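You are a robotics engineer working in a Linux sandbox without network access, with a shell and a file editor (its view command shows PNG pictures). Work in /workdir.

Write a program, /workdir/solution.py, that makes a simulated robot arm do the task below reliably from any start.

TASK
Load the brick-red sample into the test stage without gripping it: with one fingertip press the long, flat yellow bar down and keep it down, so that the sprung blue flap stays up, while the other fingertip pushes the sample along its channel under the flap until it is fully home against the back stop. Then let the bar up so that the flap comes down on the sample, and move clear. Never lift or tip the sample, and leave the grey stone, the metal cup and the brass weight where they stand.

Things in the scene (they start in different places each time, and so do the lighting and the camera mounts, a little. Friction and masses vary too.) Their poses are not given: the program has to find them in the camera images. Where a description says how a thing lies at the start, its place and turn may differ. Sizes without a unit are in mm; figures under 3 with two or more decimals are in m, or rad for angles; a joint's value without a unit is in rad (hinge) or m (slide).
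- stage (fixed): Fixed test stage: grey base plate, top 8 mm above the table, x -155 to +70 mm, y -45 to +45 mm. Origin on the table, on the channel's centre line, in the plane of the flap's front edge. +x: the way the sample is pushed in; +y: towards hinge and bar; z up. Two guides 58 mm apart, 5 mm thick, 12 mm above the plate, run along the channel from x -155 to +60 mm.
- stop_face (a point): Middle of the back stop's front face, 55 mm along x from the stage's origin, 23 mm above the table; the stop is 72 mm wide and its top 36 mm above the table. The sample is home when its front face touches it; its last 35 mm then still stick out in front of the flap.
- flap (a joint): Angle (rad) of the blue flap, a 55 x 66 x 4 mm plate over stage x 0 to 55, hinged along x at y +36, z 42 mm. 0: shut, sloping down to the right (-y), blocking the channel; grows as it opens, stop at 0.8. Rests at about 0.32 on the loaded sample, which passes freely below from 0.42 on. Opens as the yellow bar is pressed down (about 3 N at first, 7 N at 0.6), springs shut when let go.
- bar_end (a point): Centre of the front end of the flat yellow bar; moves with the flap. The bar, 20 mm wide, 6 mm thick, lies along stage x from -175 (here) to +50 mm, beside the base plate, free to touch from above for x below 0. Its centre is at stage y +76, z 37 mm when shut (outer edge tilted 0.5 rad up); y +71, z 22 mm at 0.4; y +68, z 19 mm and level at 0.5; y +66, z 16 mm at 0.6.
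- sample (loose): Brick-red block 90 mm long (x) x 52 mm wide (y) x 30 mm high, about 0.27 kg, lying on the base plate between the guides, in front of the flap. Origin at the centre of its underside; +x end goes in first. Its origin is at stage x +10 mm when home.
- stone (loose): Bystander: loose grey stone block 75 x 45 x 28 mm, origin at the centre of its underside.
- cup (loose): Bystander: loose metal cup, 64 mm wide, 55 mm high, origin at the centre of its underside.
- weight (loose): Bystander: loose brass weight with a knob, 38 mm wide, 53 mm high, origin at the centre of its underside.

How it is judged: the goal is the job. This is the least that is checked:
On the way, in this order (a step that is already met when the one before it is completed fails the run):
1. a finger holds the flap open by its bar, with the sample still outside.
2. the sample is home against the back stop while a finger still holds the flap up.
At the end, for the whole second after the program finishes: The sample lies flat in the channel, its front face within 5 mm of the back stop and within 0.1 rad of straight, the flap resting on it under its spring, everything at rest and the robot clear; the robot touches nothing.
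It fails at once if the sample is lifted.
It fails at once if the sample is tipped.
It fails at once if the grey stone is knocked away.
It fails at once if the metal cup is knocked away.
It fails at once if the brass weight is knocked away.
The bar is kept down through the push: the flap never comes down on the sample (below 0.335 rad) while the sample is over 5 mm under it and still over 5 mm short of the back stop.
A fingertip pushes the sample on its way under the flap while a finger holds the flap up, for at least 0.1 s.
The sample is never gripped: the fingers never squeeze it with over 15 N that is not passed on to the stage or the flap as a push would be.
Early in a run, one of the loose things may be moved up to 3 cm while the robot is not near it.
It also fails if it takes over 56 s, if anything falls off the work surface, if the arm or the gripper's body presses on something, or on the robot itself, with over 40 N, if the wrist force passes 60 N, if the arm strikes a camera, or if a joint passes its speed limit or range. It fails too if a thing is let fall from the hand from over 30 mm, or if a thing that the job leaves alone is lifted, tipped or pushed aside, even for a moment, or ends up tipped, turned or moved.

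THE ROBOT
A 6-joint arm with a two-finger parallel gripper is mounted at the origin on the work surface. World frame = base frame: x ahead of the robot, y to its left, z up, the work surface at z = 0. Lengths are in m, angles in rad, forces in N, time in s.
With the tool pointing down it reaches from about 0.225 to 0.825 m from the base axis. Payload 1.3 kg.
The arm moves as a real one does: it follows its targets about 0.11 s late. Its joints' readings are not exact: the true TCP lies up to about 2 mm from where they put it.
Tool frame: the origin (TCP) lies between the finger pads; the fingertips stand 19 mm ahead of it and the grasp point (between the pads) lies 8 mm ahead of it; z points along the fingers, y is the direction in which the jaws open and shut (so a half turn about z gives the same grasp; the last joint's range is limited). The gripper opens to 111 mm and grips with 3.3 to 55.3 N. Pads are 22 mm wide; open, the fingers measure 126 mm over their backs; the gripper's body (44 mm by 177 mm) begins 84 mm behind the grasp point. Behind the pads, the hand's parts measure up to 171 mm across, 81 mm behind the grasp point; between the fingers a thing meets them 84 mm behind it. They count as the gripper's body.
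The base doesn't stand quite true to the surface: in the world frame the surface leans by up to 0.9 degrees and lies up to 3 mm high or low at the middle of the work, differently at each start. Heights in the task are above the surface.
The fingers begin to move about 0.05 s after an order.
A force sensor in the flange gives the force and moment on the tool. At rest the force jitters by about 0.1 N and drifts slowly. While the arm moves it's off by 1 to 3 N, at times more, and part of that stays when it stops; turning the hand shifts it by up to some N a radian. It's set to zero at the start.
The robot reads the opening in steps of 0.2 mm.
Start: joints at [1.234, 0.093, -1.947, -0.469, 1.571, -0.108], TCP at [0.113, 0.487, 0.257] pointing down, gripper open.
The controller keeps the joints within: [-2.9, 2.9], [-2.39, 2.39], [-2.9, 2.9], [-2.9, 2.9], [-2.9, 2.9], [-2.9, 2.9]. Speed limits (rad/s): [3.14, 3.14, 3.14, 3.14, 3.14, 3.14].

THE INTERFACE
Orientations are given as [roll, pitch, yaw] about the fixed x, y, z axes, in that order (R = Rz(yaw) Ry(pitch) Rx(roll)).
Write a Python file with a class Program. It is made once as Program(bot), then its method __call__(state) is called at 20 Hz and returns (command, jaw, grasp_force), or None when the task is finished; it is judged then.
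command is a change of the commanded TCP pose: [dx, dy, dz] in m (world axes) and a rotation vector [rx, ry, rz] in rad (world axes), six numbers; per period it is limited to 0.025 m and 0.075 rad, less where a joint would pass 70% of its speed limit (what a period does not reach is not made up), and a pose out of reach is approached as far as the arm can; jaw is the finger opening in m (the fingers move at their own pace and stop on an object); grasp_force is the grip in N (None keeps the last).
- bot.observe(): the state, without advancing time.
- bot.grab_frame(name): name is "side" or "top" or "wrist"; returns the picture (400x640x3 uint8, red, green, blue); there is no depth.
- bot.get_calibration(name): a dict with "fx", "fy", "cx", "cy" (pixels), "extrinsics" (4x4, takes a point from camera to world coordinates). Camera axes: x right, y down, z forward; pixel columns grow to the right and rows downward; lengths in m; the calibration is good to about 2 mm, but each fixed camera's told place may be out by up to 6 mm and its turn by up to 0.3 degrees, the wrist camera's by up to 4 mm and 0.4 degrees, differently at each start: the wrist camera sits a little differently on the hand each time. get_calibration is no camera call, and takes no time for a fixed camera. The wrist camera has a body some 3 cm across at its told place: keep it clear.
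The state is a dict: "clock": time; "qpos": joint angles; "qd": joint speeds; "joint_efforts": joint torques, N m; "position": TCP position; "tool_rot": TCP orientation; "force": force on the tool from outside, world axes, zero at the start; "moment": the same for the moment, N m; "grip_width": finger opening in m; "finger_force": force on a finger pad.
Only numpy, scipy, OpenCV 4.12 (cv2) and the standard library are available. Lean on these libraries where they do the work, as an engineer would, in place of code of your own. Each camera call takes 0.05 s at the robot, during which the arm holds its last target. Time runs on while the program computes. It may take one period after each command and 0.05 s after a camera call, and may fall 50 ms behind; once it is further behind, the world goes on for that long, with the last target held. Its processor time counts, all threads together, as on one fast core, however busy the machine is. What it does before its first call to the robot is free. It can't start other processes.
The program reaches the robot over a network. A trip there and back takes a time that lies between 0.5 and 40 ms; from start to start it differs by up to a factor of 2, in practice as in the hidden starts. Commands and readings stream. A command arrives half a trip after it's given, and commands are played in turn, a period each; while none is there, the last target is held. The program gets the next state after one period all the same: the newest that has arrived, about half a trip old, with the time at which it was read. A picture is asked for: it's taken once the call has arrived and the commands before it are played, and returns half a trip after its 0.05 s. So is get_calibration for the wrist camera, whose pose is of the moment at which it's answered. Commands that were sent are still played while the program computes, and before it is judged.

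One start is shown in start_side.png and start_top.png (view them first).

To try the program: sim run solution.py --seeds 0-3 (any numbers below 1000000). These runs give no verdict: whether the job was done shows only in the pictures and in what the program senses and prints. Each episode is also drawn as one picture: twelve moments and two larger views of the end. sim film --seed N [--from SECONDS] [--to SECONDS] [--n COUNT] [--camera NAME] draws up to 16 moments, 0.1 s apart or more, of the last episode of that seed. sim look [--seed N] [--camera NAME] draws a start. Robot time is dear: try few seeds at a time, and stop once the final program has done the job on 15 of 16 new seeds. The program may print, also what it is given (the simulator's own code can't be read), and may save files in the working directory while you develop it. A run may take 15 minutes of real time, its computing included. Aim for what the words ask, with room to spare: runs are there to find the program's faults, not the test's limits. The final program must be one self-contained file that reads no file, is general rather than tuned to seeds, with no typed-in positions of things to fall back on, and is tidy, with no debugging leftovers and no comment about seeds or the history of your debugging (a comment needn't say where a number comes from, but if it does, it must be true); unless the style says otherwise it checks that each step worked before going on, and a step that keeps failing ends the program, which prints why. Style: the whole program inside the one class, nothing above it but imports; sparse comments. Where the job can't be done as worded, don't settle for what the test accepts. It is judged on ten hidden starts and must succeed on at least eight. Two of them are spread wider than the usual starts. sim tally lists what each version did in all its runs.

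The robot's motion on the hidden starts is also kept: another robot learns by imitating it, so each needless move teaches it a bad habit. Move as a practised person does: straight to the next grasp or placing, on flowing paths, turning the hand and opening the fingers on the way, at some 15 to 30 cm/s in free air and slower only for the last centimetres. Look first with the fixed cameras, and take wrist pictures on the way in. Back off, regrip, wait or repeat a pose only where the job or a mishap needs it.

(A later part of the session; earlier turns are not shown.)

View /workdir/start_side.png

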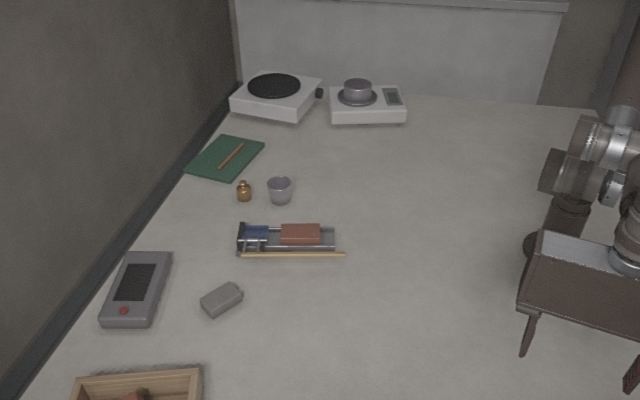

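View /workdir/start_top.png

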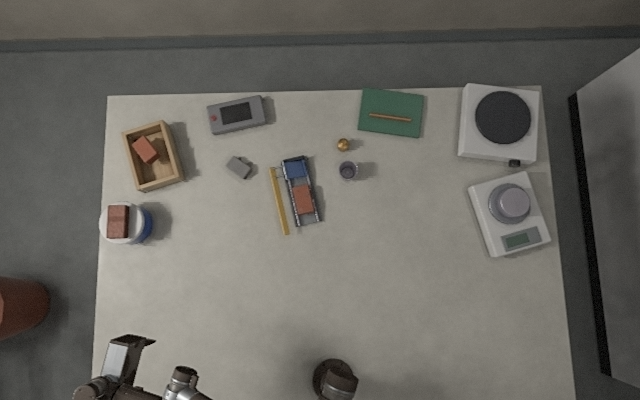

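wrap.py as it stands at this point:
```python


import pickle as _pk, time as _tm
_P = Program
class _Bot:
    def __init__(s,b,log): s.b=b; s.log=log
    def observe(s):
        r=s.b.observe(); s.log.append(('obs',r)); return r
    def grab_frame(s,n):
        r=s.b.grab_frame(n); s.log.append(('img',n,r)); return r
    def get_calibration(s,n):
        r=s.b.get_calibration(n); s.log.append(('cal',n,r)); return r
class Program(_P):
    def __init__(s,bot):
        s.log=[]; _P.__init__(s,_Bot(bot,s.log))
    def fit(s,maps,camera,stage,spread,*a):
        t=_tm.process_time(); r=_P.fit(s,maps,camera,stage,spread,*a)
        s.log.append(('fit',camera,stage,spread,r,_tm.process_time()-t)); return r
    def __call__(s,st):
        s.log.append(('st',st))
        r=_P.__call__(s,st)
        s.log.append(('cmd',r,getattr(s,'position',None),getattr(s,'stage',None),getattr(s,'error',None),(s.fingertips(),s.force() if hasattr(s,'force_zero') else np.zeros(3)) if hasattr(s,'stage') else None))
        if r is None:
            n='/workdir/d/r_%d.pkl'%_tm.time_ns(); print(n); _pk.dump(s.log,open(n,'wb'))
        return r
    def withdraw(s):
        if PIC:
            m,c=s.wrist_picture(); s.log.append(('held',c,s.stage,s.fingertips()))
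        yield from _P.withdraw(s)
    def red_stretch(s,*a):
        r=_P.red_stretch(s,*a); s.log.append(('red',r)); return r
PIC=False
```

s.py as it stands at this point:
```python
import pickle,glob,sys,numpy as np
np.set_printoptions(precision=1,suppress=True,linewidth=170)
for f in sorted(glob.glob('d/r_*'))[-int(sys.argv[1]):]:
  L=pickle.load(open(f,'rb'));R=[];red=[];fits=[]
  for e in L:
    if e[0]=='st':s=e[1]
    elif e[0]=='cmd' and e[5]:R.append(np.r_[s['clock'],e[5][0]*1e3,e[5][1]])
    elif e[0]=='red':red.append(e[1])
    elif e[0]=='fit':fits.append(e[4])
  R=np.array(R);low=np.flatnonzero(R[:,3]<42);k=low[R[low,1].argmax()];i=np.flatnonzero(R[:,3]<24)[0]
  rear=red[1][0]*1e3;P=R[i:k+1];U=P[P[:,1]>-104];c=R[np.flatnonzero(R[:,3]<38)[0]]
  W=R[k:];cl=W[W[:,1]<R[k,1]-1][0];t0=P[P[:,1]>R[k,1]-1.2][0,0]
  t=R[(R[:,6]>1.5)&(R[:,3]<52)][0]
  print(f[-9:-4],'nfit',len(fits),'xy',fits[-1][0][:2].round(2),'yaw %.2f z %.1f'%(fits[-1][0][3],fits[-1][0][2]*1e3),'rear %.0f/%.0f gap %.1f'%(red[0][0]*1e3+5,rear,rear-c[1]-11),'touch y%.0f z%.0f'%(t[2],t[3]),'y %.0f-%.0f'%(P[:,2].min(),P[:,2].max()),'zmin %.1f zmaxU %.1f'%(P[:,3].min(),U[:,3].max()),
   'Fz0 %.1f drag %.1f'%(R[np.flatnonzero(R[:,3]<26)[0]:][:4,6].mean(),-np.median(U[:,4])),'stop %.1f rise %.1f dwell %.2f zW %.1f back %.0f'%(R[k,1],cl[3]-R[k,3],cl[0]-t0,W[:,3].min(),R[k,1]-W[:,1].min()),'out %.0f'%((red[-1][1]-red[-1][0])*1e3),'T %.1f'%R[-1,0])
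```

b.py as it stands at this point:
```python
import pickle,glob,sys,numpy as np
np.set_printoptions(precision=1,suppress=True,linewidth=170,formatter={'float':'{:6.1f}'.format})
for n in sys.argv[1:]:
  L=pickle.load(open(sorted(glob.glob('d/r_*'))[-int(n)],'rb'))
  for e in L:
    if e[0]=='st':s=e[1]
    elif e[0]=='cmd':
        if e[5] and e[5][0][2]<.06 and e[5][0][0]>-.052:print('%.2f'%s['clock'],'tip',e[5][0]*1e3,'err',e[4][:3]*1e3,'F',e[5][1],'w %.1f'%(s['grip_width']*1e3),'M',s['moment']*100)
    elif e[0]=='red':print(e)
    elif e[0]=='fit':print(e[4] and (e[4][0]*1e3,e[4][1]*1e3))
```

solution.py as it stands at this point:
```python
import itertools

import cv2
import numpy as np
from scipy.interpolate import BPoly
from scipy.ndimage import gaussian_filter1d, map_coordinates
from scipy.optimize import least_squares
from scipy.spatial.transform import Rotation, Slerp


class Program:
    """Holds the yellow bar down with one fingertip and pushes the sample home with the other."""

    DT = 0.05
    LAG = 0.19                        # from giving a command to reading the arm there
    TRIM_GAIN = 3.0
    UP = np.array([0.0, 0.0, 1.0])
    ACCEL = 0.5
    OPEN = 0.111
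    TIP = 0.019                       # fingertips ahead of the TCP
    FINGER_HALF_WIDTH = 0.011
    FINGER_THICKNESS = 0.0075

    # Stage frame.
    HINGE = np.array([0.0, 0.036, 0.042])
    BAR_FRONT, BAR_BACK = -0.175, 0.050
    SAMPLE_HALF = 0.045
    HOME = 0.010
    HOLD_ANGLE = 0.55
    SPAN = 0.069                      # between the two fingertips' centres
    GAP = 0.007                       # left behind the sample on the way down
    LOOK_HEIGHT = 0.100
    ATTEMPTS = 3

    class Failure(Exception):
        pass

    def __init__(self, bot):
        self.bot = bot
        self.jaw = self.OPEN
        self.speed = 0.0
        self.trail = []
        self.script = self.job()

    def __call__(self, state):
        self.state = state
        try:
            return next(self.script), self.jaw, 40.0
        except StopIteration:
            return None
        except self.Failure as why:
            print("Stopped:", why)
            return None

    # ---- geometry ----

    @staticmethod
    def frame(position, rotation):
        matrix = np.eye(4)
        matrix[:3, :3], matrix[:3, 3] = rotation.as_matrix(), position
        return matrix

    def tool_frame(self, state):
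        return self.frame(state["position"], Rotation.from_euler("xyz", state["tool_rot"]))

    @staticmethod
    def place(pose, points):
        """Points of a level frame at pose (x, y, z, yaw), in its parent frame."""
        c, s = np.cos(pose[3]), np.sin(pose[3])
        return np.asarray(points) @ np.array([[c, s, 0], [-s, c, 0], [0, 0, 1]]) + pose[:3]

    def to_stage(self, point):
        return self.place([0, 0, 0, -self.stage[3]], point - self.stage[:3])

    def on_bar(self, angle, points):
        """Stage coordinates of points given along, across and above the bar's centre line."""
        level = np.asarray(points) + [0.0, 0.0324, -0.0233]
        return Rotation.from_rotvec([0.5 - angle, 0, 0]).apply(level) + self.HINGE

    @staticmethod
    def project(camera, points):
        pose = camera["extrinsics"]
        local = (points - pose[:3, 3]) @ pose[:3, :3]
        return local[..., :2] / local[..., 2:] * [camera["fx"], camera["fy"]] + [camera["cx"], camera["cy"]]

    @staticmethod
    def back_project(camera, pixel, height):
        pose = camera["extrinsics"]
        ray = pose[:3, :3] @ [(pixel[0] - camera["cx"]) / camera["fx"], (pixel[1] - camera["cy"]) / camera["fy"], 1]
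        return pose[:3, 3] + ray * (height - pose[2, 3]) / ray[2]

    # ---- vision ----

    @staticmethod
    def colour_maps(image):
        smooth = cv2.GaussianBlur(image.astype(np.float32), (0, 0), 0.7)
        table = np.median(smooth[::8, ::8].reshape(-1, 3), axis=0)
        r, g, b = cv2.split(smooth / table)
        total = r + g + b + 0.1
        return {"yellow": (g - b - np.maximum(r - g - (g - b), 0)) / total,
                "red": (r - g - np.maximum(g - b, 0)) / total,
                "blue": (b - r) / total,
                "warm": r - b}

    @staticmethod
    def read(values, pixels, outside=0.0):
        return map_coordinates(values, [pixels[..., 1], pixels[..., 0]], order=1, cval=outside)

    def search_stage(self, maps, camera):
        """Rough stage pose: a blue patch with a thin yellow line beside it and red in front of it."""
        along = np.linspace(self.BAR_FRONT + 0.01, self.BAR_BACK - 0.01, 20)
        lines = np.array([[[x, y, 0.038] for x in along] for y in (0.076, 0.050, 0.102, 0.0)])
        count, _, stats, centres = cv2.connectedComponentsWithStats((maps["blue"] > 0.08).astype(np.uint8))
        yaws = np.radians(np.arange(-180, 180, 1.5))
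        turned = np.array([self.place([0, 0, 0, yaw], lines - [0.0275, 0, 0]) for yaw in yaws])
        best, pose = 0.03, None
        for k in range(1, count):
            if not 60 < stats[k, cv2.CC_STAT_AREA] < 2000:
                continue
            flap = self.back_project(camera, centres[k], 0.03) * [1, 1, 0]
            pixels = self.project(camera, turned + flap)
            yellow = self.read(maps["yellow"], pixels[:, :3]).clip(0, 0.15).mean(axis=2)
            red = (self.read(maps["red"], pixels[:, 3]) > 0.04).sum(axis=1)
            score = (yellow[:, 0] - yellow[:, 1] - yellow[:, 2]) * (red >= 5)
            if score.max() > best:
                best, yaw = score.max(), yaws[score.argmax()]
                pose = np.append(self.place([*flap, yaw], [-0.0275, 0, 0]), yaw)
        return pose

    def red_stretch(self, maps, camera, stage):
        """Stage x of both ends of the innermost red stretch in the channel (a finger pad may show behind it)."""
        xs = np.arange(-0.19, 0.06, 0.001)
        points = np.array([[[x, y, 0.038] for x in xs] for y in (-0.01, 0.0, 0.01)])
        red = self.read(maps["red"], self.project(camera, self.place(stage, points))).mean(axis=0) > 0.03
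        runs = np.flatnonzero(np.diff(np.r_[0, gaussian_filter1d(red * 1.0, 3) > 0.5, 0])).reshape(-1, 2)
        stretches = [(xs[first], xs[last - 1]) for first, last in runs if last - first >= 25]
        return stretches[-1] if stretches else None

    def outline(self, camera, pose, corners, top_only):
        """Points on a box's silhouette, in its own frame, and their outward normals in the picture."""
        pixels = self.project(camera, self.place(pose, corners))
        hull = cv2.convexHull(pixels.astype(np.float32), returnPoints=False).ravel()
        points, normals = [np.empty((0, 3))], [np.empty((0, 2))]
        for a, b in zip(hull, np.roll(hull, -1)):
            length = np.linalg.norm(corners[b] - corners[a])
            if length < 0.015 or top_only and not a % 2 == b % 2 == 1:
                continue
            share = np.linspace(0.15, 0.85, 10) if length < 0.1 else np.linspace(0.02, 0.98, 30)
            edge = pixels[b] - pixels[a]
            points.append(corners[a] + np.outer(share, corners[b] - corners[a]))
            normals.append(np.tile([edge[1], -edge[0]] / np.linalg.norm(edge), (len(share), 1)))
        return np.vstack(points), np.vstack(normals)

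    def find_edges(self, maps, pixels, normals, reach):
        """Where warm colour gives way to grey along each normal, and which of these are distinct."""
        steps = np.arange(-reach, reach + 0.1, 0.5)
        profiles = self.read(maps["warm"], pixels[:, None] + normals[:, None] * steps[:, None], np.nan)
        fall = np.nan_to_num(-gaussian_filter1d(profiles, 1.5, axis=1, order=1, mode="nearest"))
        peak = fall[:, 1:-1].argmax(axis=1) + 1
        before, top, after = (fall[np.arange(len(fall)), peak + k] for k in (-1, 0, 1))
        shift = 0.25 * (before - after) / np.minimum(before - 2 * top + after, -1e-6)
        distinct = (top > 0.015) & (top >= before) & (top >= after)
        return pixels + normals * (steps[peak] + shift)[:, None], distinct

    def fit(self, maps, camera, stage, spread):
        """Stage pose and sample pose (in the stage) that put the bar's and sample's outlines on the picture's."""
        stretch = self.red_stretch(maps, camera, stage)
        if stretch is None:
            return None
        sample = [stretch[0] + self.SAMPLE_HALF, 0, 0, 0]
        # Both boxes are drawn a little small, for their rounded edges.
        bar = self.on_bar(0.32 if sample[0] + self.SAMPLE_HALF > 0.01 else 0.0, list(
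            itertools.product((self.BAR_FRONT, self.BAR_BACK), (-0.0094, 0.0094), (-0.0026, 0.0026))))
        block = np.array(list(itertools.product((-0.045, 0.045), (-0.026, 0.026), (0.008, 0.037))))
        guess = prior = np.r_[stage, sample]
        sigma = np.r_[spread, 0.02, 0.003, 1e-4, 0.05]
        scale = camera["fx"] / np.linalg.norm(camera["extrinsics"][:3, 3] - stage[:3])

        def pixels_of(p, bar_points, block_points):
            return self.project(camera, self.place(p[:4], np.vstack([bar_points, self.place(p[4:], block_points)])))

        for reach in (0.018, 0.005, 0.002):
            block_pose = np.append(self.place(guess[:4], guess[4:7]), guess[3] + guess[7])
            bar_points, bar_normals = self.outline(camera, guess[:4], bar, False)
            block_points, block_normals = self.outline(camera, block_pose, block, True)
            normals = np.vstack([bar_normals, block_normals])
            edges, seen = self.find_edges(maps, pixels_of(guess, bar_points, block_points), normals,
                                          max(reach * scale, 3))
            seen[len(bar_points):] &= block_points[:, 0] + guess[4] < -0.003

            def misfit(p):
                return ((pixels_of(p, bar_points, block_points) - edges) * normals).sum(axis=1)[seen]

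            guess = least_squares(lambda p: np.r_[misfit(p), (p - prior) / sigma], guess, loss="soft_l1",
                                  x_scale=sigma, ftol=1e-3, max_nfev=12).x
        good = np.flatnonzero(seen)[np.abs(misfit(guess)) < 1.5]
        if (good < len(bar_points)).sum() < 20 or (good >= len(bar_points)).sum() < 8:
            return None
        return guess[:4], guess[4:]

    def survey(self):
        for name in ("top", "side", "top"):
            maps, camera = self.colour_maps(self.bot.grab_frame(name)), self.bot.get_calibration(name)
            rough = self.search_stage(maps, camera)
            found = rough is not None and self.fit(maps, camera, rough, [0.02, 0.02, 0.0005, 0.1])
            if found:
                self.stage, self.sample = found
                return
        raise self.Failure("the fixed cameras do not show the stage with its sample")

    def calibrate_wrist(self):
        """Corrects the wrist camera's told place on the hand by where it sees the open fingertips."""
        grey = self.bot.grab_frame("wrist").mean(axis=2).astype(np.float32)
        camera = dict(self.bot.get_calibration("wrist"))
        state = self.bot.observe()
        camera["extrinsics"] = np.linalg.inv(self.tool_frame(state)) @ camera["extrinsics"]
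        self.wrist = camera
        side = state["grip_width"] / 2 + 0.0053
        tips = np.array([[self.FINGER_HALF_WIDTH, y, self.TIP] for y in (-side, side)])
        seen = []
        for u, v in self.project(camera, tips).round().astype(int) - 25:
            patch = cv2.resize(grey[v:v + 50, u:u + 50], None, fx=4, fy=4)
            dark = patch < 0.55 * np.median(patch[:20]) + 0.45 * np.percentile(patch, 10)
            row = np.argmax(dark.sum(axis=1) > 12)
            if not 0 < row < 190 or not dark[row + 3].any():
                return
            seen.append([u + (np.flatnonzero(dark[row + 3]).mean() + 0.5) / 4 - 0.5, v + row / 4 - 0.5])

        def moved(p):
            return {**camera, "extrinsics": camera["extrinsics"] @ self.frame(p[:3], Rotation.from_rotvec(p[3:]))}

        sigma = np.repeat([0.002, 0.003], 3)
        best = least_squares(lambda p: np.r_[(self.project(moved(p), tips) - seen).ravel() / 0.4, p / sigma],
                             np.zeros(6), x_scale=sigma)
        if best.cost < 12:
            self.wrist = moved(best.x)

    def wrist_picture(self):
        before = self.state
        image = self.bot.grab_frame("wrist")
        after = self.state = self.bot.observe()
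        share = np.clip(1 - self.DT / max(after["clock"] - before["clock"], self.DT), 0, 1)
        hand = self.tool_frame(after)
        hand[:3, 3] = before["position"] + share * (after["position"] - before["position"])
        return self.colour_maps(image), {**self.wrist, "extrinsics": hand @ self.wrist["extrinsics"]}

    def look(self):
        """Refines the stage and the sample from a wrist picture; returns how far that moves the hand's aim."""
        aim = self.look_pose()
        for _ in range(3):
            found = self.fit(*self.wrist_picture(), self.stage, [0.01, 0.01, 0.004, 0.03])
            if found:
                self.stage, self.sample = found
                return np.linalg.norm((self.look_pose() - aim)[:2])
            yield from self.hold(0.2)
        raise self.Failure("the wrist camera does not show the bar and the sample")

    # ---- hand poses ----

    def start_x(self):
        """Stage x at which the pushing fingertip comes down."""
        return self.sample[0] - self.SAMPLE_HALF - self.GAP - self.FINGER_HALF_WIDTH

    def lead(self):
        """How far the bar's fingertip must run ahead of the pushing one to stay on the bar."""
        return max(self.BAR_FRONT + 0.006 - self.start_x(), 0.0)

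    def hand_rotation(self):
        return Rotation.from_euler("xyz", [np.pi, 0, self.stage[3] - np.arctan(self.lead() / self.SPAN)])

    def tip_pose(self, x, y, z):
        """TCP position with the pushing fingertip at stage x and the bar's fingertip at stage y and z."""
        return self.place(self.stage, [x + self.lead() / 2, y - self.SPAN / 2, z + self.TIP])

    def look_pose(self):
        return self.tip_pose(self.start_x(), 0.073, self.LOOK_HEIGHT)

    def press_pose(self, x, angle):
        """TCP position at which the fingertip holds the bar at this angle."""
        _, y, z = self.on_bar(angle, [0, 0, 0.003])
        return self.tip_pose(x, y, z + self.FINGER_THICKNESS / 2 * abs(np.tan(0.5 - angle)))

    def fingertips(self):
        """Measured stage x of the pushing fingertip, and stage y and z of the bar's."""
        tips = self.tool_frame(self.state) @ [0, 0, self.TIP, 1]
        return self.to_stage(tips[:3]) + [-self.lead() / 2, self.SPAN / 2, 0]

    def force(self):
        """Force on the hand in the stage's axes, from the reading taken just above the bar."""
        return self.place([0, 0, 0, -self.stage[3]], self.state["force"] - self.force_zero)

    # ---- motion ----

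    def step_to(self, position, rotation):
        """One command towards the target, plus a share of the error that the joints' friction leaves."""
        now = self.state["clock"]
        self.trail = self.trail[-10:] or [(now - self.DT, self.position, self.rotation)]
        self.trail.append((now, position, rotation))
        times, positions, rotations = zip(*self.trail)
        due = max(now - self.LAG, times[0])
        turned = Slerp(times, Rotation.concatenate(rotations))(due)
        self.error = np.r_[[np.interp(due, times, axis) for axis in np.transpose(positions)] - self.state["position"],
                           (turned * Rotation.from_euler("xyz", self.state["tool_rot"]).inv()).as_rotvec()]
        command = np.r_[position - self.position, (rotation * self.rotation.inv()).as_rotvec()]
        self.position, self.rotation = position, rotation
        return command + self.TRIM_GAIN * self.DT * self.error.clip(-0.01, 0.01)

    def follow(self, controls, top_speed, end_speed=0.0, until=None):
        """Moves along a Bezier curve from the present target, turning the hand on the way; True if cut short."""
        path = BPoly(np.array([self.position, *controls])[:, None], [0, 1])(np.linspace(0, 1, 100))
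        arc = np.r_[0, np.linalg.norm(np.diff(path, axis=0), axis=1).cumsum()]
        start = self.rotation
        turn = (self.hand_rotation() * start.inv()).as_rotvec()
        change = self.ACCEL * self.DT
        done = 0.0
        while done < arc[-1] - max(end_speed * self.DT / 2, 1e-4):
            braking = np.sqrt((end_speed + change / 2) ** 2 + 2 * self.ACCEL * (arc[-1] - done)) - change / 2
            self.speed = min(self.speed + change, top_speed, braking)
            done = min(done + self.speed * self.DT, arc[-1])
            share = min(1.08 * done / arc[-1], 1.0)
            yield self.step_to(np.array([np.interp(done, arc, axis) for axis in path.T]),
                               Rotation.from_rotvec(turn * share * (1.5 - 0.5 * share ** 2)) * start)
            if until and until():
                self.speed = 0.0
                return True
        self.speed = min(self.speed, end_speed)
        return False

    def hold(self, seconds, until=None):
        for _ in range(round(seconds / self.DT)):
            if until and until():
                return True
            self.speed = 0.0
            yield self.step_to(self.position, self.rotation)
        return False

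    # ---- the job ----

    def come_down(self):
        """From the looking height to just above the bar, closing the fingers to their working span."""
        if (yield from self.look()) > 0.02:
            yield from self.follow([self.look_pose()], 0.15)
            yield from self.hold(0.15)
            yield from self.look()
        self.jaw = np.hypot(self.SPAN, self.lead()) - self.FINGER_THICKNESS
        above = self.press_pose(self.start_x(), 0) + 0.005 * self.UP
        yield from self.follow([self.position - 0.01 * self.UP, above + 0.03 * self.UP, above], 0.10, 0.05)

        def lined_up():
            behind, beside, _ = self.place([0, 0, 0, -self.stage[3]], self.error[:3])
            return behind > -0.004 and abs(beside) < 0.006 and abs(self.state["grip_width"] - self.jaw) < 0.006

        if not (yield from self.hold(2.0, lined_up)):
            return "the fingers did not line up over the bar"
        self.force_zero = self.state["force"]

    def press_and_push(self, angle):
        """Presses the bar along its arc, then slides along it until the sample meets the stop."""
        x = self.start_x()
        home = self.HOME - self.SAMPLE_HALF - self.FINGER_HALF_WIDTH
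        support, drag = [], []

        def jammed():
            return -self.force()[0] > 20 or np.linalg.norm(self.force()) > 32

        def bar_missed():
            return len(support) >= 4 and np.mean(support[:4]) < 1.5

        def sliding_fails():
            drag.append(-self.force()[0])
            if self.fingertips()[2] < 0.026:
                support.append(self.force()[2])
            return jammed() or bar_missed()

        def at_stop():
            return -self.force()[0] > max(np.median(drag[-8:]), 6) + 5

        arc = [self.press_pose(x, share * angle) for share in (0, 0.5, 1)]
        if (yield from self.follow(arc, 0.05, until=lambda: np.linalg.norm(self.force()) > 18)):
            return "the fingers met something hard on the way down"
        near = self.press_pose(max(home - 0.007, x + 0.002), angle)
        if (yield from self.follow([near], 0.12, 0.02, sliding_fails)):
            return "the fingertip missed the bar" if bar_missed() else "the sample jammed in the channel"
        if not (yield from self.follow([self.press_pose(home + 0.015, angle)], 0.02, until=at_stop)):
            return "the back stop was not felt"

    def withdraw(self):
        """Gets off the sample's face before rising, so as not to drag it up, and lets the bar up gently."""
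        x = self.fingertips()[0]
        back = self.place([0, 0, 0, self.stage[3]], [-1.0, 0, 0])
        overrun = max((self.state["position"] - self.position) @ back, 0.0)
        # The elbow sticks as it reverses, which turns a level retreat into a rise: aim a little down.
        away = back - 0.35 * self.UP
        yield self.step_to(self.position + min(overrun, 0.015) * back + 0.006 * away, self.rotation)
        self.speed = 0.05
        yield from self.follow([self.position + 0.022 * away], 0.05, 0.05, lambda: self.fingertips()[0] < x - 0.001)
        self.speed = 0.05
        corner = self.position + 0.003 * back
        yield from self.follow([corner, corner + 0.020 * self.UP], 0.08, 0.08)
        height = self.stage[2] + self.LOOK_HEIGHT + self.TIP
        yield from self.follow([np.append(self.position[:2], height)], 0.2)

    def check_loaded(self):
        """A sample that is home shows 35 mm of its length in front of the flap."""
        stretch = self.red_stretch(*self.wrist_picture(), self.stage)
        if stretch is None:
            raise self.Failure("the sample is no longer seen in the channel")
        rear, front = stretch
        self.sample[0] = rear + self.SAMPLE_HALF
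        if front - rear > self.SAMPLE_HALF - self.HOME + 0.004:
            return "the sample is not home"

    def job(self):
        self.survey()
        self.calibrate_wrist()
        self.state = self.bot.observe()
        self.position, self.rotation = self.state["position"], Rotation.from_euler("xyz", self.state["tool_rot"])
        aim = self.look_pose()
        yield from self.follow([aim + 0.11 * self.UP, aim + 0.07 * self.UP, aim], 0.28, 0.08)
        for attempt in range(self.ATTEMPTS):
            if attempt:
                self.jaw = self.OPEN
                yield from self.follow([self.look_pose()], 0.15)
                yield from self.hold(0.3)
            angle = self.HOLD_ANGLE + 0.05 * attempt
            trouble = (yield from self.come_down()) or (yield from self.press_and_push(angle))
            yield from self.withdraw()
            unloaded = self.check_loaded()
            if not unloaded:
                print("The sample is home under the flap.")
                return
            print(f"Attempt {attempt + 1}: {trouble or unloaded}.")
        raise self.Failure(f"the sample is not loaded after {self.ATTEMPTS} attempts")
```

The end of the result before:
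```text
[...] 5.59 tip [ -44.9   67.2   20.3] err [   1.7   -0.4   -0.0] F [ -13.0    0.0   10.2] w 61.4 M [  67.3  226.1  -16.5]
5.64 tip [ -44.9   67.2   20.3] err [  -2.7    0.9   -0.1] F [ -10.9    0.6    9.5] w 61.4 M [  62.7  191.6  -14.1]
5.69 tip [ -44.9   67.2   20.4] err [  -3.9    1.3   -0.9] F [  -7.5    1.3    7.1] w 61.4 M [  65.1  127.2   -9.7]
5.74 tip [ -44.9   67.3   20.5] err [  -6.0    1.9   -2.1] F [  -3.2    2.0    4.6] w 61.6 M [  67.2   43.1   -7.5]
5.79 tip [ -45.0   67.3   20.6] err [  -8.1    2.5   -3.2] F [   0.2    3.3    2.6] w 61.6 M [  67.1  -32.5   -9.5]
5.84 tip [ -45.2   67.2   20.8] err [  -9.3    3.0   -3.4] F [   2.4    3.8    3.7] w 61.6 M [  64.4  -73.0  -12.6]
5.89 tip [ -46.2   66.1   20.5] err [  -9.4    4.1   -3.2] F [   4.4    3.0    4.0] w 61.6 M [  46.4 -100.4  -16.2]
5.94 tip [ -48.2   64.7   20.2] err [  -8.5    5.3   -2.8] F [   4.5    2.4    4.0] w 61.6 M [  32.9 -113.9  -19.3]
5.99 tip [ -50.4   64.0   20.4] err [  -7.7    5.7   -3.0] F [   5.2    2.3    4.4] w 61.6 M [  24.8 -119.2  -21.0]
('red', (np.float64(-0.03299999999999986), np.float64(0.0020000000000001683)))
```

```bash
cd /workdir; sed -i '/^PIC=False/d; s/^_P = Program/_P = Program; PIC=False; import copy/; s/spread,r,_tm/spread,copy.deepcopy(r),_tm/' wrap.py; sed -i 's/rear=red\[1\]\[0\]\*1e3/rear=fits[1][1][0]*1e3-45/; s/red\[0\]\[0\]\*1e3+5/fits[0][1][0]*1e3-45/' s.py
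cat solution.py wrap.py f1.py > dev1.py;cat solution.py wrap.py f2.py > dev2.py; python3 -m py_compile dev1.py dev2.py && { sim run dev1.py --seeds 4; sim run dev2.py --seeds 5; python3 s.py 1; python3 b.py 1; }
```

```text
seed 4: ran (8.62 s)
  peaks (forces smoothed over 0.04 s; joint_speed as a share of its limit): {'wrist_N': 38.23, 'joint_speed': 0.86}
  printed:
    Attempt 1: the fingertip missed the bar.
    Stopped: the wrist camera does not show the bar and the sample
    /workdir/d/r_1799219519114387668.pkl
seed 4 drawn, picture: /workdir/pics/film_19_4.png
1 run
seed 5: ran (8.42 s)
  peaks (forces smoothed over 0.04 s; joint_speed as a share of its limit): {'wrist_N': 18.04, 'joint_speed': 0.3}
  printed:
    The sample is home under the flap.
    /workdir/d/r_1799219528695090126.pkl
seed 5 drawn, picture: /workdir/pics/film_20_5.png
1 run
90126 nfit 3 xy [0.5 0.1] yaw -0.15 z -0.1 rear -140/-141 gap 8.0 touch y75 z44 y 63-68 zmin 16.2 zmaxU 20.3 Fz0 5.0 drag 7.5 stop -44.3 rise 0.1 dwell 0.40 zW 19.9 back 37 out 35 T 7.0
('red', (np.float64(-0.14899999999999997), np.float64(-0.04499999999999987)))
(array([ 539.0,  116.8,   -0.1, -151.1]), array([ -95.1,   -0.2,   -0.0,  -13.8]))
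('red', (np.float64(-0.14399999999999996), np.float64(-0.06499999999999989)))
(array([ 537.3,  117.7,    0.2, -155.0]), array([ -95.8,   -0.5,   -0.0,  -14.9]))
('red', (np.float64(-0.14099999999999996), np.float64(-0.04999999999999988)))
(array([ 537.5,  117.4,   -0.1, -153.7]), array([ -95.6,   -0.7,   -0.0,  -15.8]))
5.47 tip [ -51.2   67.4   20.2] err [   0.4   -0.1    0.1] F [  -7.5    0.7    5.3] w 63.8 M [  34.4  106.1    5.8]
5.52 tip [ -50.1   67.3   20.2] err [   0.3   -0.1    0.1] F [  -7.6    0.5    5.5] w 63.8 M [  34.0  106.3    7.4]
5.57 tip [ -49.0   67.3   20.2] err [   0.2   -0.0    0.1] F [  -7.3    0.2    5.7] w 63.8 M [  35.9  106.5    7.5]
5.62 tip [ -47.9   67.3   20.2] err [   0.1   -0.0    0.1] F [  -7.4    0.3    5.4] w 63.8 M [  32.1  105.9    6.6]
5.67 tip [ -46.9   67.4   20.2] err [   0.1   -0.0    0.1] F [  -7.7    0.3    5.5] w 63.8 M [  35.9  108.2    7.1]
5.72 tip [ -45.8   67.3   20.2] err [   0.0   -0.0    0.1] F [  -7.6    0.7    6.0] w 63.8 M [  36.6  106.1    6.3]
5.77 tip [ -45.0   67.4   20.2] err [   0.2   -0.1    0.1] F [  -9.4    0.2    7.6] w 63.8 M [  31.9  147.0   -2.4]
5.82 tip [ -44.9   67.3   20.1] err [   1.1   -0.2    0.2] F [ -13.2   -1.1   12.1] w 63.8 M [  17.1  218.4  -11.6]
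5.87 tip [ -44.7   67.4   20.0] err [   1.8   -0.4    0.3] F [ -14.2   -0.9   12.8] w 63.8 M [  13.7  235.3  -13.1]
5.92 tip [ -44.3   67.7   20.1] err [   2.4   -0.7    0.2] F [ -11.1    0.5    9.0] w 63.8 M [  39.2  164.8  -22.6]
5.97 tip [ -44.3   67.7   20.2] err [   1.3   -0.6   -0.3] F [  -6.3    2.4    6.3] w 63.8 M [  58.1   67.3  -13.6]
6.02 tip [ -44.4   67.8   20.4] err [  -6.8    0.7   -2.4] F [  -1.3    4.4    2.6] w 63.8 M [  81.3  -26.9  -11.0]
6.07 tip [ -44.5   67.5   20.8] err [  -8.8    1.3   -3.6] F [   0.8    3.7    3.3] w 63.8 M [  72.6  -59.9  -13.5]
6.12 tip [ -45.0   66.6   20.7] err [ -10.5    2.5   -4.3] F [   2.2    4.1    3.1] w 63.8 M [  63.2  -90.3  -18.9]
6.17 tip [ -46.1   65.2   20.3] err [ -11.4    3.9   -4.7] F [   4.0    3.2    4.3] w 63.8 M [  48.2 -123.1  -24.6]
6.22 tip [ -47.4   64.3   19.9] err [ -12.2    4.9   -5.2] F [   4.6    2.2    4.7] w 63.8 M [  28.0 -143.9  -27.9]
6.27 tip [ -48.9   63.9   19.9] err [ -12.9    5.4   -6.0] F [   5.3    3.0    4.8] w 63.8 M [  26.4 -153.5  -33.5]
('red', (np.float64(-0.033999999999999864), np.float64(0.0010000000000001674)))
```

```bash
cd /workdir; sed 's/e\[5\]\[0\]\[2\]<.06 and e\[5\]\[0\]\[0\]>-.052/e[5][0][2]<.12/' b.py > b2.py; python3 b2.py 2 | cut -c1-110;python3 b2.py 1 | tail -22| cut -c1-110; python3 -c "
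import pickle,glob,cv2,numpy as np
L=pickle.load(open(sorted(glob.glob('d/r_*'))[-2],'rb'))
I=[e[2][...,::-1] for e in L if e[0]=='img']
cv2.imwrite('z.png',np.vstack([np.hstack(I[2:4]),np.hstack(I[4:6])]))"
```

View /workdir/z.png

```text
('red', (np.float64(-0.12899999999999995), np.float64(-0.02999999999999986)))
(array([ 652.6,    4.9,   -0.1, -294.4]), array([ -77.1,   -0.3,   -0.0,  -12.2]))
('red', (np.float64(-0.12199999999999994), np.float64(-0.03099999999999986)))
(array([ 653.0,    2.3,    2.5, -296.1]), array([ -77.7,   -0.6,    0.0,  -10.9]))
2.85 tip [-136.2   51.4  105.8] err [  -3.9    4.1   -4.1] F [   0.0    0.0    0.0] w 111.1 M [  20.6   -5.8  
2.99 tip [-136.5   51.0  101.7] err [  -3.5    4.4   -4.4] F [   0.0    0.0    0.0] w 111.1 M [  14.8    0.9  
3.04 tip [-135.7   51.3  100.4] err [  -4.3    4.8   -4.7] F [   0.0    0.0    0.0] w 110.7 M [  10.5    0.8  
3.09 tip [-134.6   53.2   98.2] err [  -5.6    3.7   -4.3] F [   0.0    0.0    0.0] w 106.7 M [  10.2   -6.0  
3.14 tip [-136.0   56.1   92.9] err [  -4.9    1.4   -1.1] F [   0.0    0.0    0.0] w 100.0 M [  12.5   -2.8  
3.19 tip [-138.1   59.8   86.7] err [  -3.2   -0.2    0.8] F [   0.0    0.0    0.0] w 92.5 M [  14.2   -1.8   
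3.24 tip [-139.5   63.9   81.4] err [  -2.2   -1.8    2.1] F [   0.0    0.0    0.0] w 84.6 M [  14.4   -3.2   
3.29 tip [-140.7   67.8   76.4] err [  -1.3   -3.2    2.9] F [   0.0    0.0    0.0] w 76.8 M [  15.6   -3.6   
3.34 tip [-141.8   71.3   71.6] err [  -0.5   -4.4    3.4] F [   0.0    0.0    0.0] w 68.9 M [  13.5   -2.3   
3.39 tip [-142.8   74.4   67.0] err [   0.3   -5.5    3.6] F [   0.0    0.0    0.0] w 64.0 M [  15.1   -3.4   
3.44 tip [-143.6   77.2   62.5] err [   0.9   -6.7    3.5] F [   0.0    0.0    0.0] w 62.4 M [  14.8   -4.9   
3.49 tip [-144.5   79.8   58.0] err [   1.4   -8.0    3.1] F [   0.0    0.0    0.0] w 61.8 M [  15.9   -4.5   
3.54 tip [-145.5   82.2   53.5] err [   2.0   -9.6    2.7] F [   0.0    0.0    0.0] w 61.6 M [  16.5   -3.3   
3.59 tip [-146.0   83.3   49.3] err [   2.3  -10.2    2.1] F [   0.0    0.0    0.0] w 61.6 M [  21.5   -6.0   
3.64 tip [-144.7   79.1   46.4] err [   2.4   -5.9    1.3] F [   0.0    0.0    0.0] w 61.6 M [   0.3   -2.9   
3.69 tip [-144.8   80.5   45.8] err [   2.0   -7.0    1.0] F [   0.0    0.0    0.0] w 61.4 M [  15.6   -3.9   
3.74 tip [-143.1   78.7   46.3] err [   1.0   -4.9    0.5] F [   0.3    0.2    0.6] w 61.4 M [  13.9   -4.2   
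3.79 tip [-141.7   76.3   46.5] err [   0.4   -2.3    0.3] F [   0.2    0.6    0.5] w 61.4 M [  13.7   -3.7   
3.84 tip [-140.4   74.7   46.3] err [  -0.4   -0.5    0.3] F [  -0.2    0.1    1.1] w 61.4 M [  16.6   -3.0   
3.89 tip [-139.2   73.4   45.2] err [  -1.1    1.0   -0.2] F [   0.3    0.1    0.6] w 61.4 M [  14.5   -5.5   
3.94 tip [-139.1   72.1   42.7] err [  -0.9    2.1   -0.2] F [   0.0   -0.1    0.3] w 61.4 M [  15.6   -3.3   
3.99 tip [-139.2   70.8   40.0] err [  -0.6    2.9    0.1] F [   0.3   -0.5    0.1] w 61.4 M [  15.4   -2.5   
4.04 tip [-139.1   69.8   37.5] err [  -0.6    3.5    0.1] F [   0.2   -0.4   -0.2] w 61.4 M [  15.0   -4.5   
4.09 tip [-139.0   69.1   35.1] err [  -0.6    3.7    0.0] F [   0.4   -0.1    0.2] w 61.4 M [  14.1   -3.0   
4.14 tip [-139.2   68.5   32.6] err [  -0.4    3.6    0.1] F [   0.4   -0.2    0.4] w 61.4 M [  14.5   -4.7   
4.19 tip [-139.4   68.2   30.2] err [  -0.4    3.2    0.1] F [   0.5   -0.9    0.3] w 61.4 M [  15.4   -5.2   
4.24 tip [-139.7   68.3   27.8] err [  -0.3    2.3    0.1] F [   0.7   -0.4    0.1] w 61.4 M [  14.9   -3.8   
4.29 tip [-140.1   68.4   25.5] err [  -0.2    1.4    0.1] F [   0.4   -0.2   -0.4] w 61.4 M [  15.3   -2.6   
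4.34 tip [-140.5   68.4   23.2] err [  -0.0    0.4    0.0] F [   0.5    0.0    0.0] w 61.4 M [  14.5   -4.1   
4.39 tip [-141.1   68.4   21.4] err [   0.2   -0.5   -0.1] F [  -0.1    0.2    0.0] w 61.4 M [  19.8   -0.0   
4.44 tip [-140.8   68.3   20.5] err [   0.1   -0.9   -0.2] F [   0.4    0.5    0.9] w 61.4 M [  25.1   -4.9   
4.49 tip [-140.7   68.3   19.6] err [   1.4   -1.2    0.7] F [  -0.7    1.0    1.0] w 61.4 M [  36.7    2.4   
4.54 tip [-139.0   68.2   18.7] err [   2.4   -1.6    1.6] F [  -1.5    1.6   -0.2] w 61.6 M [  42.4   11.1   
4.59 tip [-136.1   67.8   18.4] err [   3.6   -1.5    1.9] F [   1.6    2.4    0.1] w 61.6 M [  48.7   -3.2   
4.64 tip [-137.4   67.7   18.4] err [   5.2   -1.8    1.4] F [   5.6    3.8   -1.7] w 61.6 M [  55.0 -107.8  -
4.69 tip [-141.5   67.7   17.2] err [  -5.4    1.4    0.8] F [   2.4    2.4    1.8] w 61.6 M [  48.6  -48.5  -
4.74 tip [-145.2   67.5   15.6] err [  -4.1    1.1    1.6] F [   3.7    4.0    1.0] w 61.6 M [  67.7  -80.2  -
4.79 tip [-146.7   67.5   15.7] err [  -4.8    1.4    0.7] F [   5.5    4.1    1.0] w 61.6 M [  70.0 -105.2  -
4.84 tip [-149.4   67.4   15.6] err [  -4.5    1.3   -0.0] F [   5.0    5.0    1.1] w 61.6 M [  72.7 -101.6  -
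4.89 tip [-152.6   67.4   16.2] err [  -3.6    1.1   -0.7] F [   4.8    5.7   -1.8] w 61.6 M [  76.1 -101.1  -
4.94 tip [-155.4   67.3   18.3] err [  -2.5    0.8    0.4] F [   3.1    5.0   -3.2] w 61.6 M [  76.0  -83.5  -
4.99 tip [-156.5   67.0   20.2] err [  -1.9    0.9    2.5] F [  16.1   11.9  -20.0] w 61.6 M [  75.8 -314.8  -
5.04 tip [-157.2   66.6   21.4] err [  -1.5    1.1    5.2] F [  27.3   18.5  -35.2] w 61.6 M [  92.3 -537.1  -
5.09 tip [-162.2   67.9   24.9] err [   2.7   -1.3    5.7] F [  -3.7    9.0   -1.2] w 61.6 M [ 119.8  -17.6  -
5.14 tip [-161.9   67.8   31.5] err [   2.5   -1.3    3.4] F [   0.7    6.3   -2.7] w 61.6 M [  79.3  -28.7   
5.19 tip [-163.5   67.6   36.7] err [   4.0   -1.4    3.7] F [   3.1    6.6   -7.0] w 61.6 M [ 113.8  -85.4  -
5.24 tip [-165.1   65.6   43.6] err [   6.1   -0.1    3.6] F [  -1.3    3.1   -1.1] w 61.6 M [  47.8    6.2   
5.29 tip [-162.6   59.7   52.4] err [   5.5    5.9    2.8] F [   0.3    0.4    0.3] w 61.6 M [  15.4   -5.1   
5.34 tip [-160.9   57.3   61.6] err [   4.6    8.7    2.5] F [  -0.7   -0.8   -0.1] w 61.4 M [  16.4   -2.9   
5.39 tip [-158.9   55.7   70.9] err [   3.2   10.7    2.1] F [   0.9   -3.2    0.6] w 61.4 M [ -18.2   -7.5   
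5.44 tip [-159.9   61.0   79.0] err [   2.6    5.6    1.5] F [  -1.3    1.6    0.3] w 61.4 M [  39.9   -3.6   
5.49 tip [-158.9   60.7   85.8] err [   1.8    6.0    1.1] F [   0.7   -0.1    0.0] w 61.4 M [  14.7   -4.1   
5.54 tip [-158.8   62.2   91.3] err [   1.3    4.6    0.8] F [   0.2   -0.2   -0.4] w 61.4 M [  15.9   -1.3   
('red', (np.float64(-0.12099999999999994), np.float64(-0.04199999999999987)))
5.59 tip [-158.5   68.6  101.4] err [  -0.7   -1.1   -1.6] F [   0.5    0.2    0.9] w 61.4 M [  14.5   -1.8   
5.73 tip [-158.5   70.1  102.8] err [  -1.2   -2.5   -2.8] F [   0.7   -0.1    0.7] w 61.4 M [  15.4   -4.7   
5.78 tip [-158.7   71.3  103.5] err [  -0.9   -3.7   -3.5] F [  -0.1    0.1    0.3] w 61.8 M [  16.8   -2.9   
5.83 tip [-158.1   71.9  104.0] err [  -1.2   -4.1   -4.0] F [   0.1   -0.4   -0.0] w 65.9 M [  14.9   -1.6   
5.88 tip [-156.7   72.8  105.4] err [  -1.9   -4.6   -5.4] F [  -0.8   -0.7   -0.3] w 72.5 M [  14.8    0.9   
5.93 tip [-153.3   74.4  107.8] err [  -2.7   -5.1   -7.8] F [  -0.7   -0.8    0.4] w 80.0 M [  14.0    2.8   
5.98 tip [-149.0   76.4  108.9] err [  -3.4   -5.8   -8.9] F [   0.5   -0.0    0.9] w 87.9 M [  17.2   -3.8   
6.03 tip [-145.5   77.2  108.2] err [  -2.2   -5.7   -8.2] F [   0.6    0.1    0.2] w 95.7 M [  18.7   -4.1   
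6.08 tip [-142.5   77.3  106.7] err [  -1.4   -5.0   -6.7] F [   0.4    0.0    0.6] w 103.6 M [  14.1   -5.7  
6.13 tip [-140.5   76.9  105.0] err [  -0.8   -4.1   -5.0] F [   0.4    0.4    0.1] w 108.5 M [  15.1   -5.8  
6.18 tip [-139.7   76.0  103.2] err [  -0.2   -3.0   -3.2] F [   0.4    0.0    0.6] w 110.1 M [  15.0   -3.9  
6.23 tip [-139.5   74.9  101.4] err [  -0.0   -2.0   -1.4] F [   0.3   -0.0    0.5] w 110.7 M [  15.3   -2.1  
6.28 tip [-139.3   74.0  100.0] err [   0.0   -1.0    0.0] F [  -0.3   -0.3    0.5] w 110.9 M [  14.4   -2.4  
6.33 tip [-139.0   73.1   99.1] err [  -0.1   -0.1    0.9] F [  -0.2   -0.4    0.7] w 110.9 M [  14.1   -3.2  
('red', (np.float64(-0.12099999999999994), np.float64(-0.03299999999999986)))
None
6.38 tip [-138.4   71.7   98.1] err [  -0.2    1.4    1.9] F [   0.1   -0.1    0.4] w 110.9 M [  12.7   -2.4  
6.53 tip [-138.4   71.5   98.0] err [  -0.2    1.6    2.0] F [   0.3   -0.1    0.6] w 111.1 M [  15.2   -3.6  
6.58 tip [-138.4   71.4   97.9] err [  -0.2    1.7    2.1] F [   0.0   -0.1    0.6] w 111.1 M [  13.3   -2.0  
6.63 tip [-138.4   71.4   98.0] err [  -0.2    1.7    2.0] F [   0.1   -0.3    0.7] w 111.1 M [  13.6   -2.1  
('red', (np.float64(-0.12099999999999994), np.float64(-0.03299999999999986)))
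None
6.68 tip [-138.2   71.5   98.2] err [  -0.4    1.7    1.8] F [   0.2    0.0    0.6] w 111.1 M [  14.3   -4.1  
6.83 tip [-138.3   71.4   98.1] err [  -0.3    1.7    1.9] F [   0.4    0.0    0.5] w 111.1 M [  15.5   -3.6  
6.88 tip [-138.3   71.4   98.1] err [  -0.3    1.7    1.9] F [   0.5   -0.0    0.6] w 111.1 M [  14.0   -4.3  
6.93 tip [-138.3   71.5   98.1] err [  -0.3    1.7    1.9] F [   0.5    0.3    0.6] w 111.1 M [  15.9   -4.6  
('red', (np.float64(-0.12099999999999994), np.float64(-0.03299999999999986)))
None
6.98 tip [-138.4   71.4   98.0] err [  -0.2    1.7    2.0] F [   0.5   -0.1    0.7] w 111.1 M [  16.0   -4.4  
7.12 tip [-138.4   71.4   98.0] err [  -0.2    1.7    2.0] F [   0.6   -0.2    0.5] w 111.1 M [  13.4   -3.2  
7.17 tip [-138.4   71.4   98.0] err [  -0.2    1.7    2.0] F [   0.5    0.0    0.6] w 111.1 M [  14.3   -3.4  
7.22 tip [-138.5   71.5   98.0] err [  -0.1    1.6    2.0] F [   0.5   -0.2    0.6] w 111.1 M [  12.8   -3.5  
7.28 tip [-138.7   71.8   98.0] err [  -0.1    1.6    2.0] F [   0.6   -0.0    0.6] w 111.1 M [  14.5   -6.5  
6.02 tip [ -44.4   67.8   20.4] err [  -6.8    0.7   -2.4] F [  -1.3    4.4    2.6] w 63.8 M [  81.3  -26.9  -
6.07 tip [ -44.5   67.5   20.8] err [  -8.8    1.3   -3.6] F [   0.8    3.7    3.3] w 63.8 M [  72.6  -59.9  -
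6.12 tip [ -45.0   66.6   20.7] err [ -10.5    2.5   -4.3] F [   2.2    4.1    3.1] w 63.8 M [  63.2  -90.3  -
6.17 tip [ -46.1   65.2   20.3] err [ -11.4    3.9   -4.7] F [   4.0    3.2    4.3] w 63.8 M [  48.2 -123.1  -
6.22 tip [ -47.4   64.3   19.9] err [ -12.2    4.9   -5.2] F [   4.6    2.2    4.7] w 63.8 M [  28.0 -143.9  -
6.27 tip [ -48.9   63.9   19.9] err [ -12.9    5.4   -6.0] F [   5.3    3.0    4.8] w 63.8 M [  26.4 -153.5  -
6.32 tip [ -52.0   62.9   20.0] err [ -12.0    6.3   -6.1] F [   4.4    3.0    3.9] w 63.8 M [  39.4 -140.1  -
6.37 tip [ -55.7   61.7   20.7] err [  -9.9    7.1   -3.7] F [   4.9    2.8    4.0] w 63.8 M [  36.9 -138.3  -
6.42 tip [ -59.2   61.3   22.3] err [  -7.1    7.1   -1.3] F [   3.9    2.4    4.0] w 63.8 M [  33.5 -119.3  -
6.47 tip [ -62.0   61.5   24.6] err [  -4.7    6.5    0.4] F [   3.8    1.3    3.2] w 63.8 M [  18.1 -103.8  -
6.52 tip [ -65.0   61.8   27.4] err [  -2.0    5.8    1.6] F [   3.2    0.8    2.6] w 63.8 M [   9.0  -92.8  -
6.57 tip [ -68.6   61.8   30.5] err [   1.4    5.2    2.8] F [   1.0   -0.2   -0.6] w 63.8 M [ -17.4  -26.6  -
6.62 tip [ -73.6   62.0   33.2] err [   6.1    4.2    5.6] F [  -0.7    0.1   -2.5] w 63.8 M [ -19.5  -18.3  -
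6.67 tip [ -76.0   64.6   39.7] err [   8.0    1.2    5.7] F [   1.4    1.0    0.0] w 63.8 M [ -15.3  -30.5  -
6.72 tip [ -79.2   67.4   47.1] err [  10.6   -1.9    6.4] F [  -1.2    0.1    0.3] w 63.8 M [ -11.1  -19.7  -
6.77 tip [ -80.9   69.7   55.3] err [  11.9   -4.4    7.2] F [  -2.7    0.7   -1.3] w 63.8 M [  -0.7  -16.6  -
6.82 tip [ -79.1   69.4   64.6] err [  10.2   -3.8    7.0] F [  -0.6   -0.1   -0.4] w 63.8 M [ -16.1  -23.2  -
6.87 tip [ -76.9   68.9   73.3] err [   8.2   -3.0    6.1] F [  -0.3    1.0   -1.0] w 63.8 M [ -15.8  -23.6  -
6.92 tip [ -75.4   68.9   80.6] err [   6.8   -2.8    5.4] F [  -0.2    0.1   -0.5] w 63.8 M [ -16.5  -25.3  -
6.97 tip [ -74.4   69.7   86.6] err [   5.7   -3.4    4.7] F [  -0.3    0.3   -0.7] w 63.8 M [ -12.6  -24.5  -
('red', (np.float64(-0.033999999999999864), np.float64(0.0010000000000001674)))
7.02 tip [ -70.2   72.3   98.3] err [   5.7   -3.4    4.7] F [  -0.6   -0.2    0.0] w 63.8 M [ -16.3  -21.2  -
```

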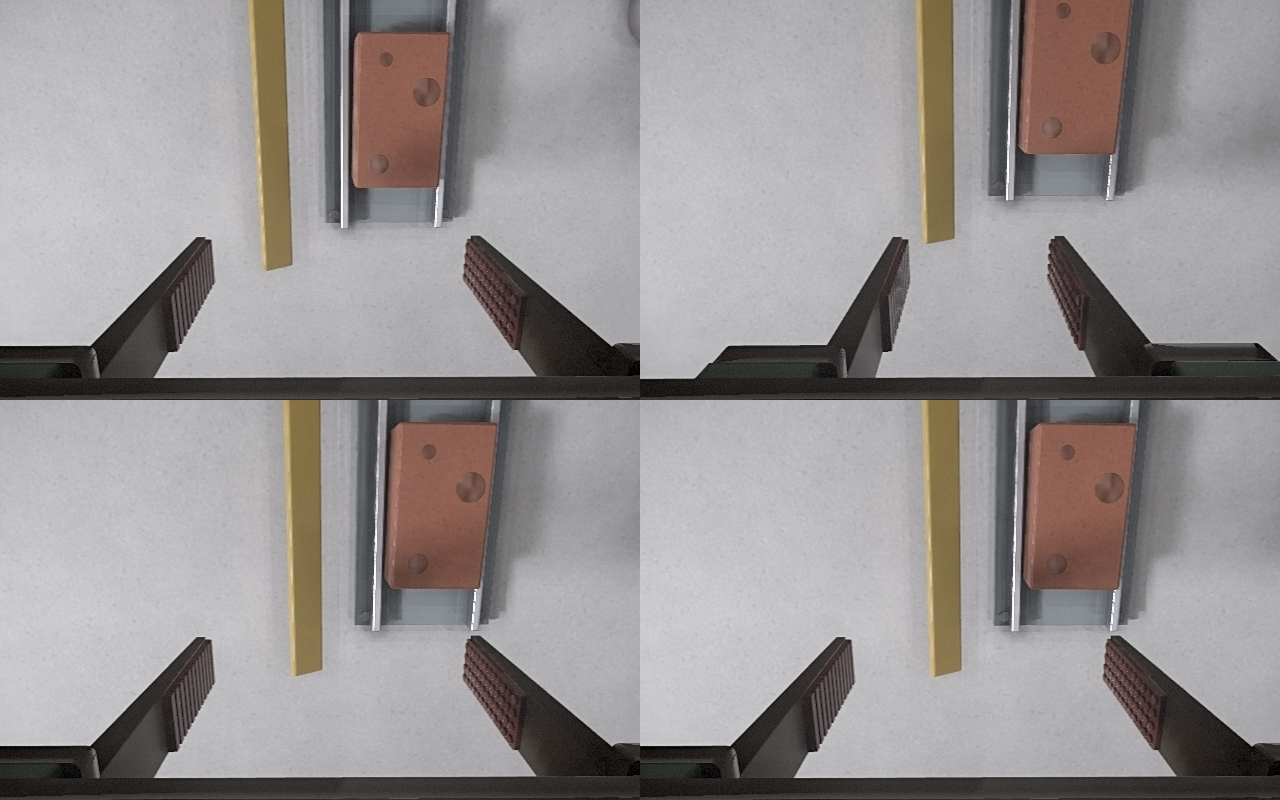

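```bash
cd /workdir; python3 - <<'E'
s=open('solution.py').read()
a=s.index("    def withdraw(self):");b=s.index("    def check_loaded")
s=s[:a]+'''    def withdraw(self):
        """Gets off the sample's face before rising, so as not to drag it up, and lets the bar up gently."""
        x = self.fingertips()[0]
        back, outward = self.place([0, 0, 0, self.stage[3]], [[-1.0, 0, 0], [0, 1.0, 0]])
        overrun = np.clip((self.state["position"] - self.position) @ back, 0.0, 0.015)
        # The arm sticks as it reverses, which turns a level retreat into a rise: aim a little down.
        away = back - 0.35 * self.UP
        self.trim_gain = 0.0
        yield self.step_to(self.position + overrun * back + 0.009 * away, self.rotation)
        self.speed = 0.03
        yield from self.follow([self.position + 0.018 * away], 0.03, 0.03, lambda: self.fingertips()[0] < x - 0.001)
        self.speed = 0.03
        yield from self.follow([self.position + 0.003 * outward + 0.020 * self.UP], 0.08, 0.08)
        yield from self.follow([np.append(self.position[:2], self.look_pose()[2])], 0.2)
        self.trim_gain = self.TRIM_GAIN

'''+s[b:]
s=s.replace("command + self.TRIM_GAIN","command + self.trim_gain").replace("        self.trail = []\n","        self.trail = []\n        self.trim_gain = self.TRIM_GAIN\n")
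s=s.replace('''    def red_stretch(''','''    def align_to_bar(self, maps, camera, stage):
        """The stage pose shifted sideways so that the bar lies on the yellow in the picture."""
        shifts = np.arange(-0.04, 0.04, 0.001)
        points = np.array([[[x, 0.076 + shift, 0.038] for x in np.linspace(-0.15, -0.05, 6)] for shift in shifts])
        yellow = self.read(maps["yellow"], self.project(camera, self.place(stage, points))).mean(axis=1)
        return np.append(self.place(stage, [0, shifts[gaussian_filter1d(yellow, 6).argmax()], 0]), stage[3])

    def red_stretch(''')
s=s.replace('''        stretch = self.red_stretch(maps, camera, stage)
        if stretch is None:
            return None
''','''        stage = self.align_to_bar(maps, camera, stage)
        stretch = self.red_stretch(maps, camera, stage)
        if stretch is None:
            return None
''').replace("for reach in (0.018, 0.005, 0.002)","for reach in (0.022, 0.005, 0.002)")
open('solution.py','w').write(s)
E
cat > t2.py <<'E'
# offline: refit every logged wrist picture from perturbed starting guesses
import pickle,glob,numpy as np
from solution import Program
np.set_printoptions(precision=1,suppress=True,linewidth=170)
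p=Program(None);rng=np.random.default_rng(0)
for f in sorted(glob.glob('d/r_*')):
    L=pickle.load(open(f,'rb'));n=0
    for e in L:
        if e[0]=='img':im=e[2]
        if e[0]=='fit' and e[1]['extrinsics'][2,3]<.6 and n<1:
            n+=1;m=p.colour_maps(im);r=p.fit(m,e[1],e[2],e[3]);D=[];bad=0
            for k in range(25):
                q=p.fit(m,e[1],r[0]+rng.uniform(-1,1,4)*[.016,.02,.007,.04],e[3])
                if q is None:bad+=1
                else:D.append(np.r_[(p.place(q[0],[-.14,.07,0])-p.place(r[0],[-.14,.07,0])),q[0][3]-r[0][3],q[1][0]-r[1][0]])
            print(f[-9:-4],bad,np.abs(D).max(0)*1e3)
E
OMP_NUM_THREADS=1 python3 t2.py
cat > f1.py <<'E'
    def press_pose(s,x,a):
        return _P.press_pose(s,x,a if hasattr(s,'once') else min(a,0.2))
    def withdraw(s):
        s.once=1
        yield from _P.withdraw(s)
E
cat solution.py wrap.py f1.py > dev1.py; cat solution.py wrap.py > dev.py; sim run dev1.py --seeds 4; sim run dev.py --seeds 6-8; python3 s.py 3
```

```text
48855 0 [0.1 0.  0.1 0.3 0.1]
66722 0 [0.1 0.  0.2 0.2 0.1]
86196 0 [16.7  4.9  0.2  1.  17.4]
61515 0 [0.1 0.  0.1 0.1 0.1]
89844 0 [0.1 0.  0.2 1.3 0.2]
91323 0 [0.1 0.  0.2 1.2 0.2]
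95150 0 [0.1 0.  0.2 0.2 0.1]
28871 0 [0.1 0.1 0.2 0.2 0.1]
87668 0 [19.9  6.1  0.2  0.2 20.8]
90126 0 [0.1 0.1 0.3 0.3 0.1]
seed 4: stopped at 4.53 s: the force at the wrist passed 60 N (4.53 s)
  peaks (forces smoothed over 0.04 s; joint_speed as a share of its limit): {'wrist_N': 60.78, 'joint_speed': 0.5}
seed 4 drawn, picture: /workdir/pics/film_21_4.png
1 run
seed 6: ran (12.41 s)
  peaks (forces smoothed over 0.04 s; joint_speed as a share of its limit): {'wrist_N': 28.24, 'joint_speed': 0.93}
  printed:
    Attempt 1: the sample is not home.
    The sample is home under the flap.
    /workdir/d/r_1799219587067931692.pkl
seed 7: ran (7.98 s)
  peaks (forces smoothed over 0.04 s; joint_speed as a share of its limit): {'wrist_N': 18.78, 'joint_speed': 0.24}
  printed:
    The sample is home under the flap.
    /workdir/d/r_1799219583140953946.pkl
seed 8: ran (7.75 s)
  peaks (forces smoothed over 0.04 s; joint_speed as a share of its limit): {'wrist_N': 21.51, 'joint_speed': 0.22}
  printed:
    The sample is home under the flap.
    /workdir/d/r_1799219584044673270.pkl
seed 6 drawn, picture: /workdir/pics/film_24_6.png
seed 7 drawn, picture: /workdir/pics/film_24_7.png
seed 8 drawn, picture: /workdir/pics/film_24_8.png
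3 run
53946 nfit 2 xy [0.6 0.1] yaw -0.19 z 2.2 rear -133/-133 gap 8.0 touch y76 z44 y 64-70 zmin 16.5 zmaxU 20.6 Fz0 3.3 drag 8.0 stop -43.9 rise -1.1 dwell 0.30 zW 18.8 back 19 out 35 T 6.6
73270 nfit 2 xy [0.6 0.1] yaw 0.20 z -0.8 rear -113/-114 gap 7.0 touch y76 z42 y 59-81 zmin 16.1 zmaxU 23.6 Fz0 7.8 drag 4.8 stop -45.0 rise 0.2 dwell 0.70 zW 20.9 back 20 out 34 T 6.3
31692 nfit 3 xy [0.6 0. ] yaw -0.09 z -3.5 rear -109/-109 gap 7.1 touch y75 z44 y 47-85 zmin 16.0 zmaxU 110.4 Fz0 8.1 drag 0.1 stop -39.7 rise 0.0 dwell 0.35 zW 17.1 back 16 out 36 T 11.0
```

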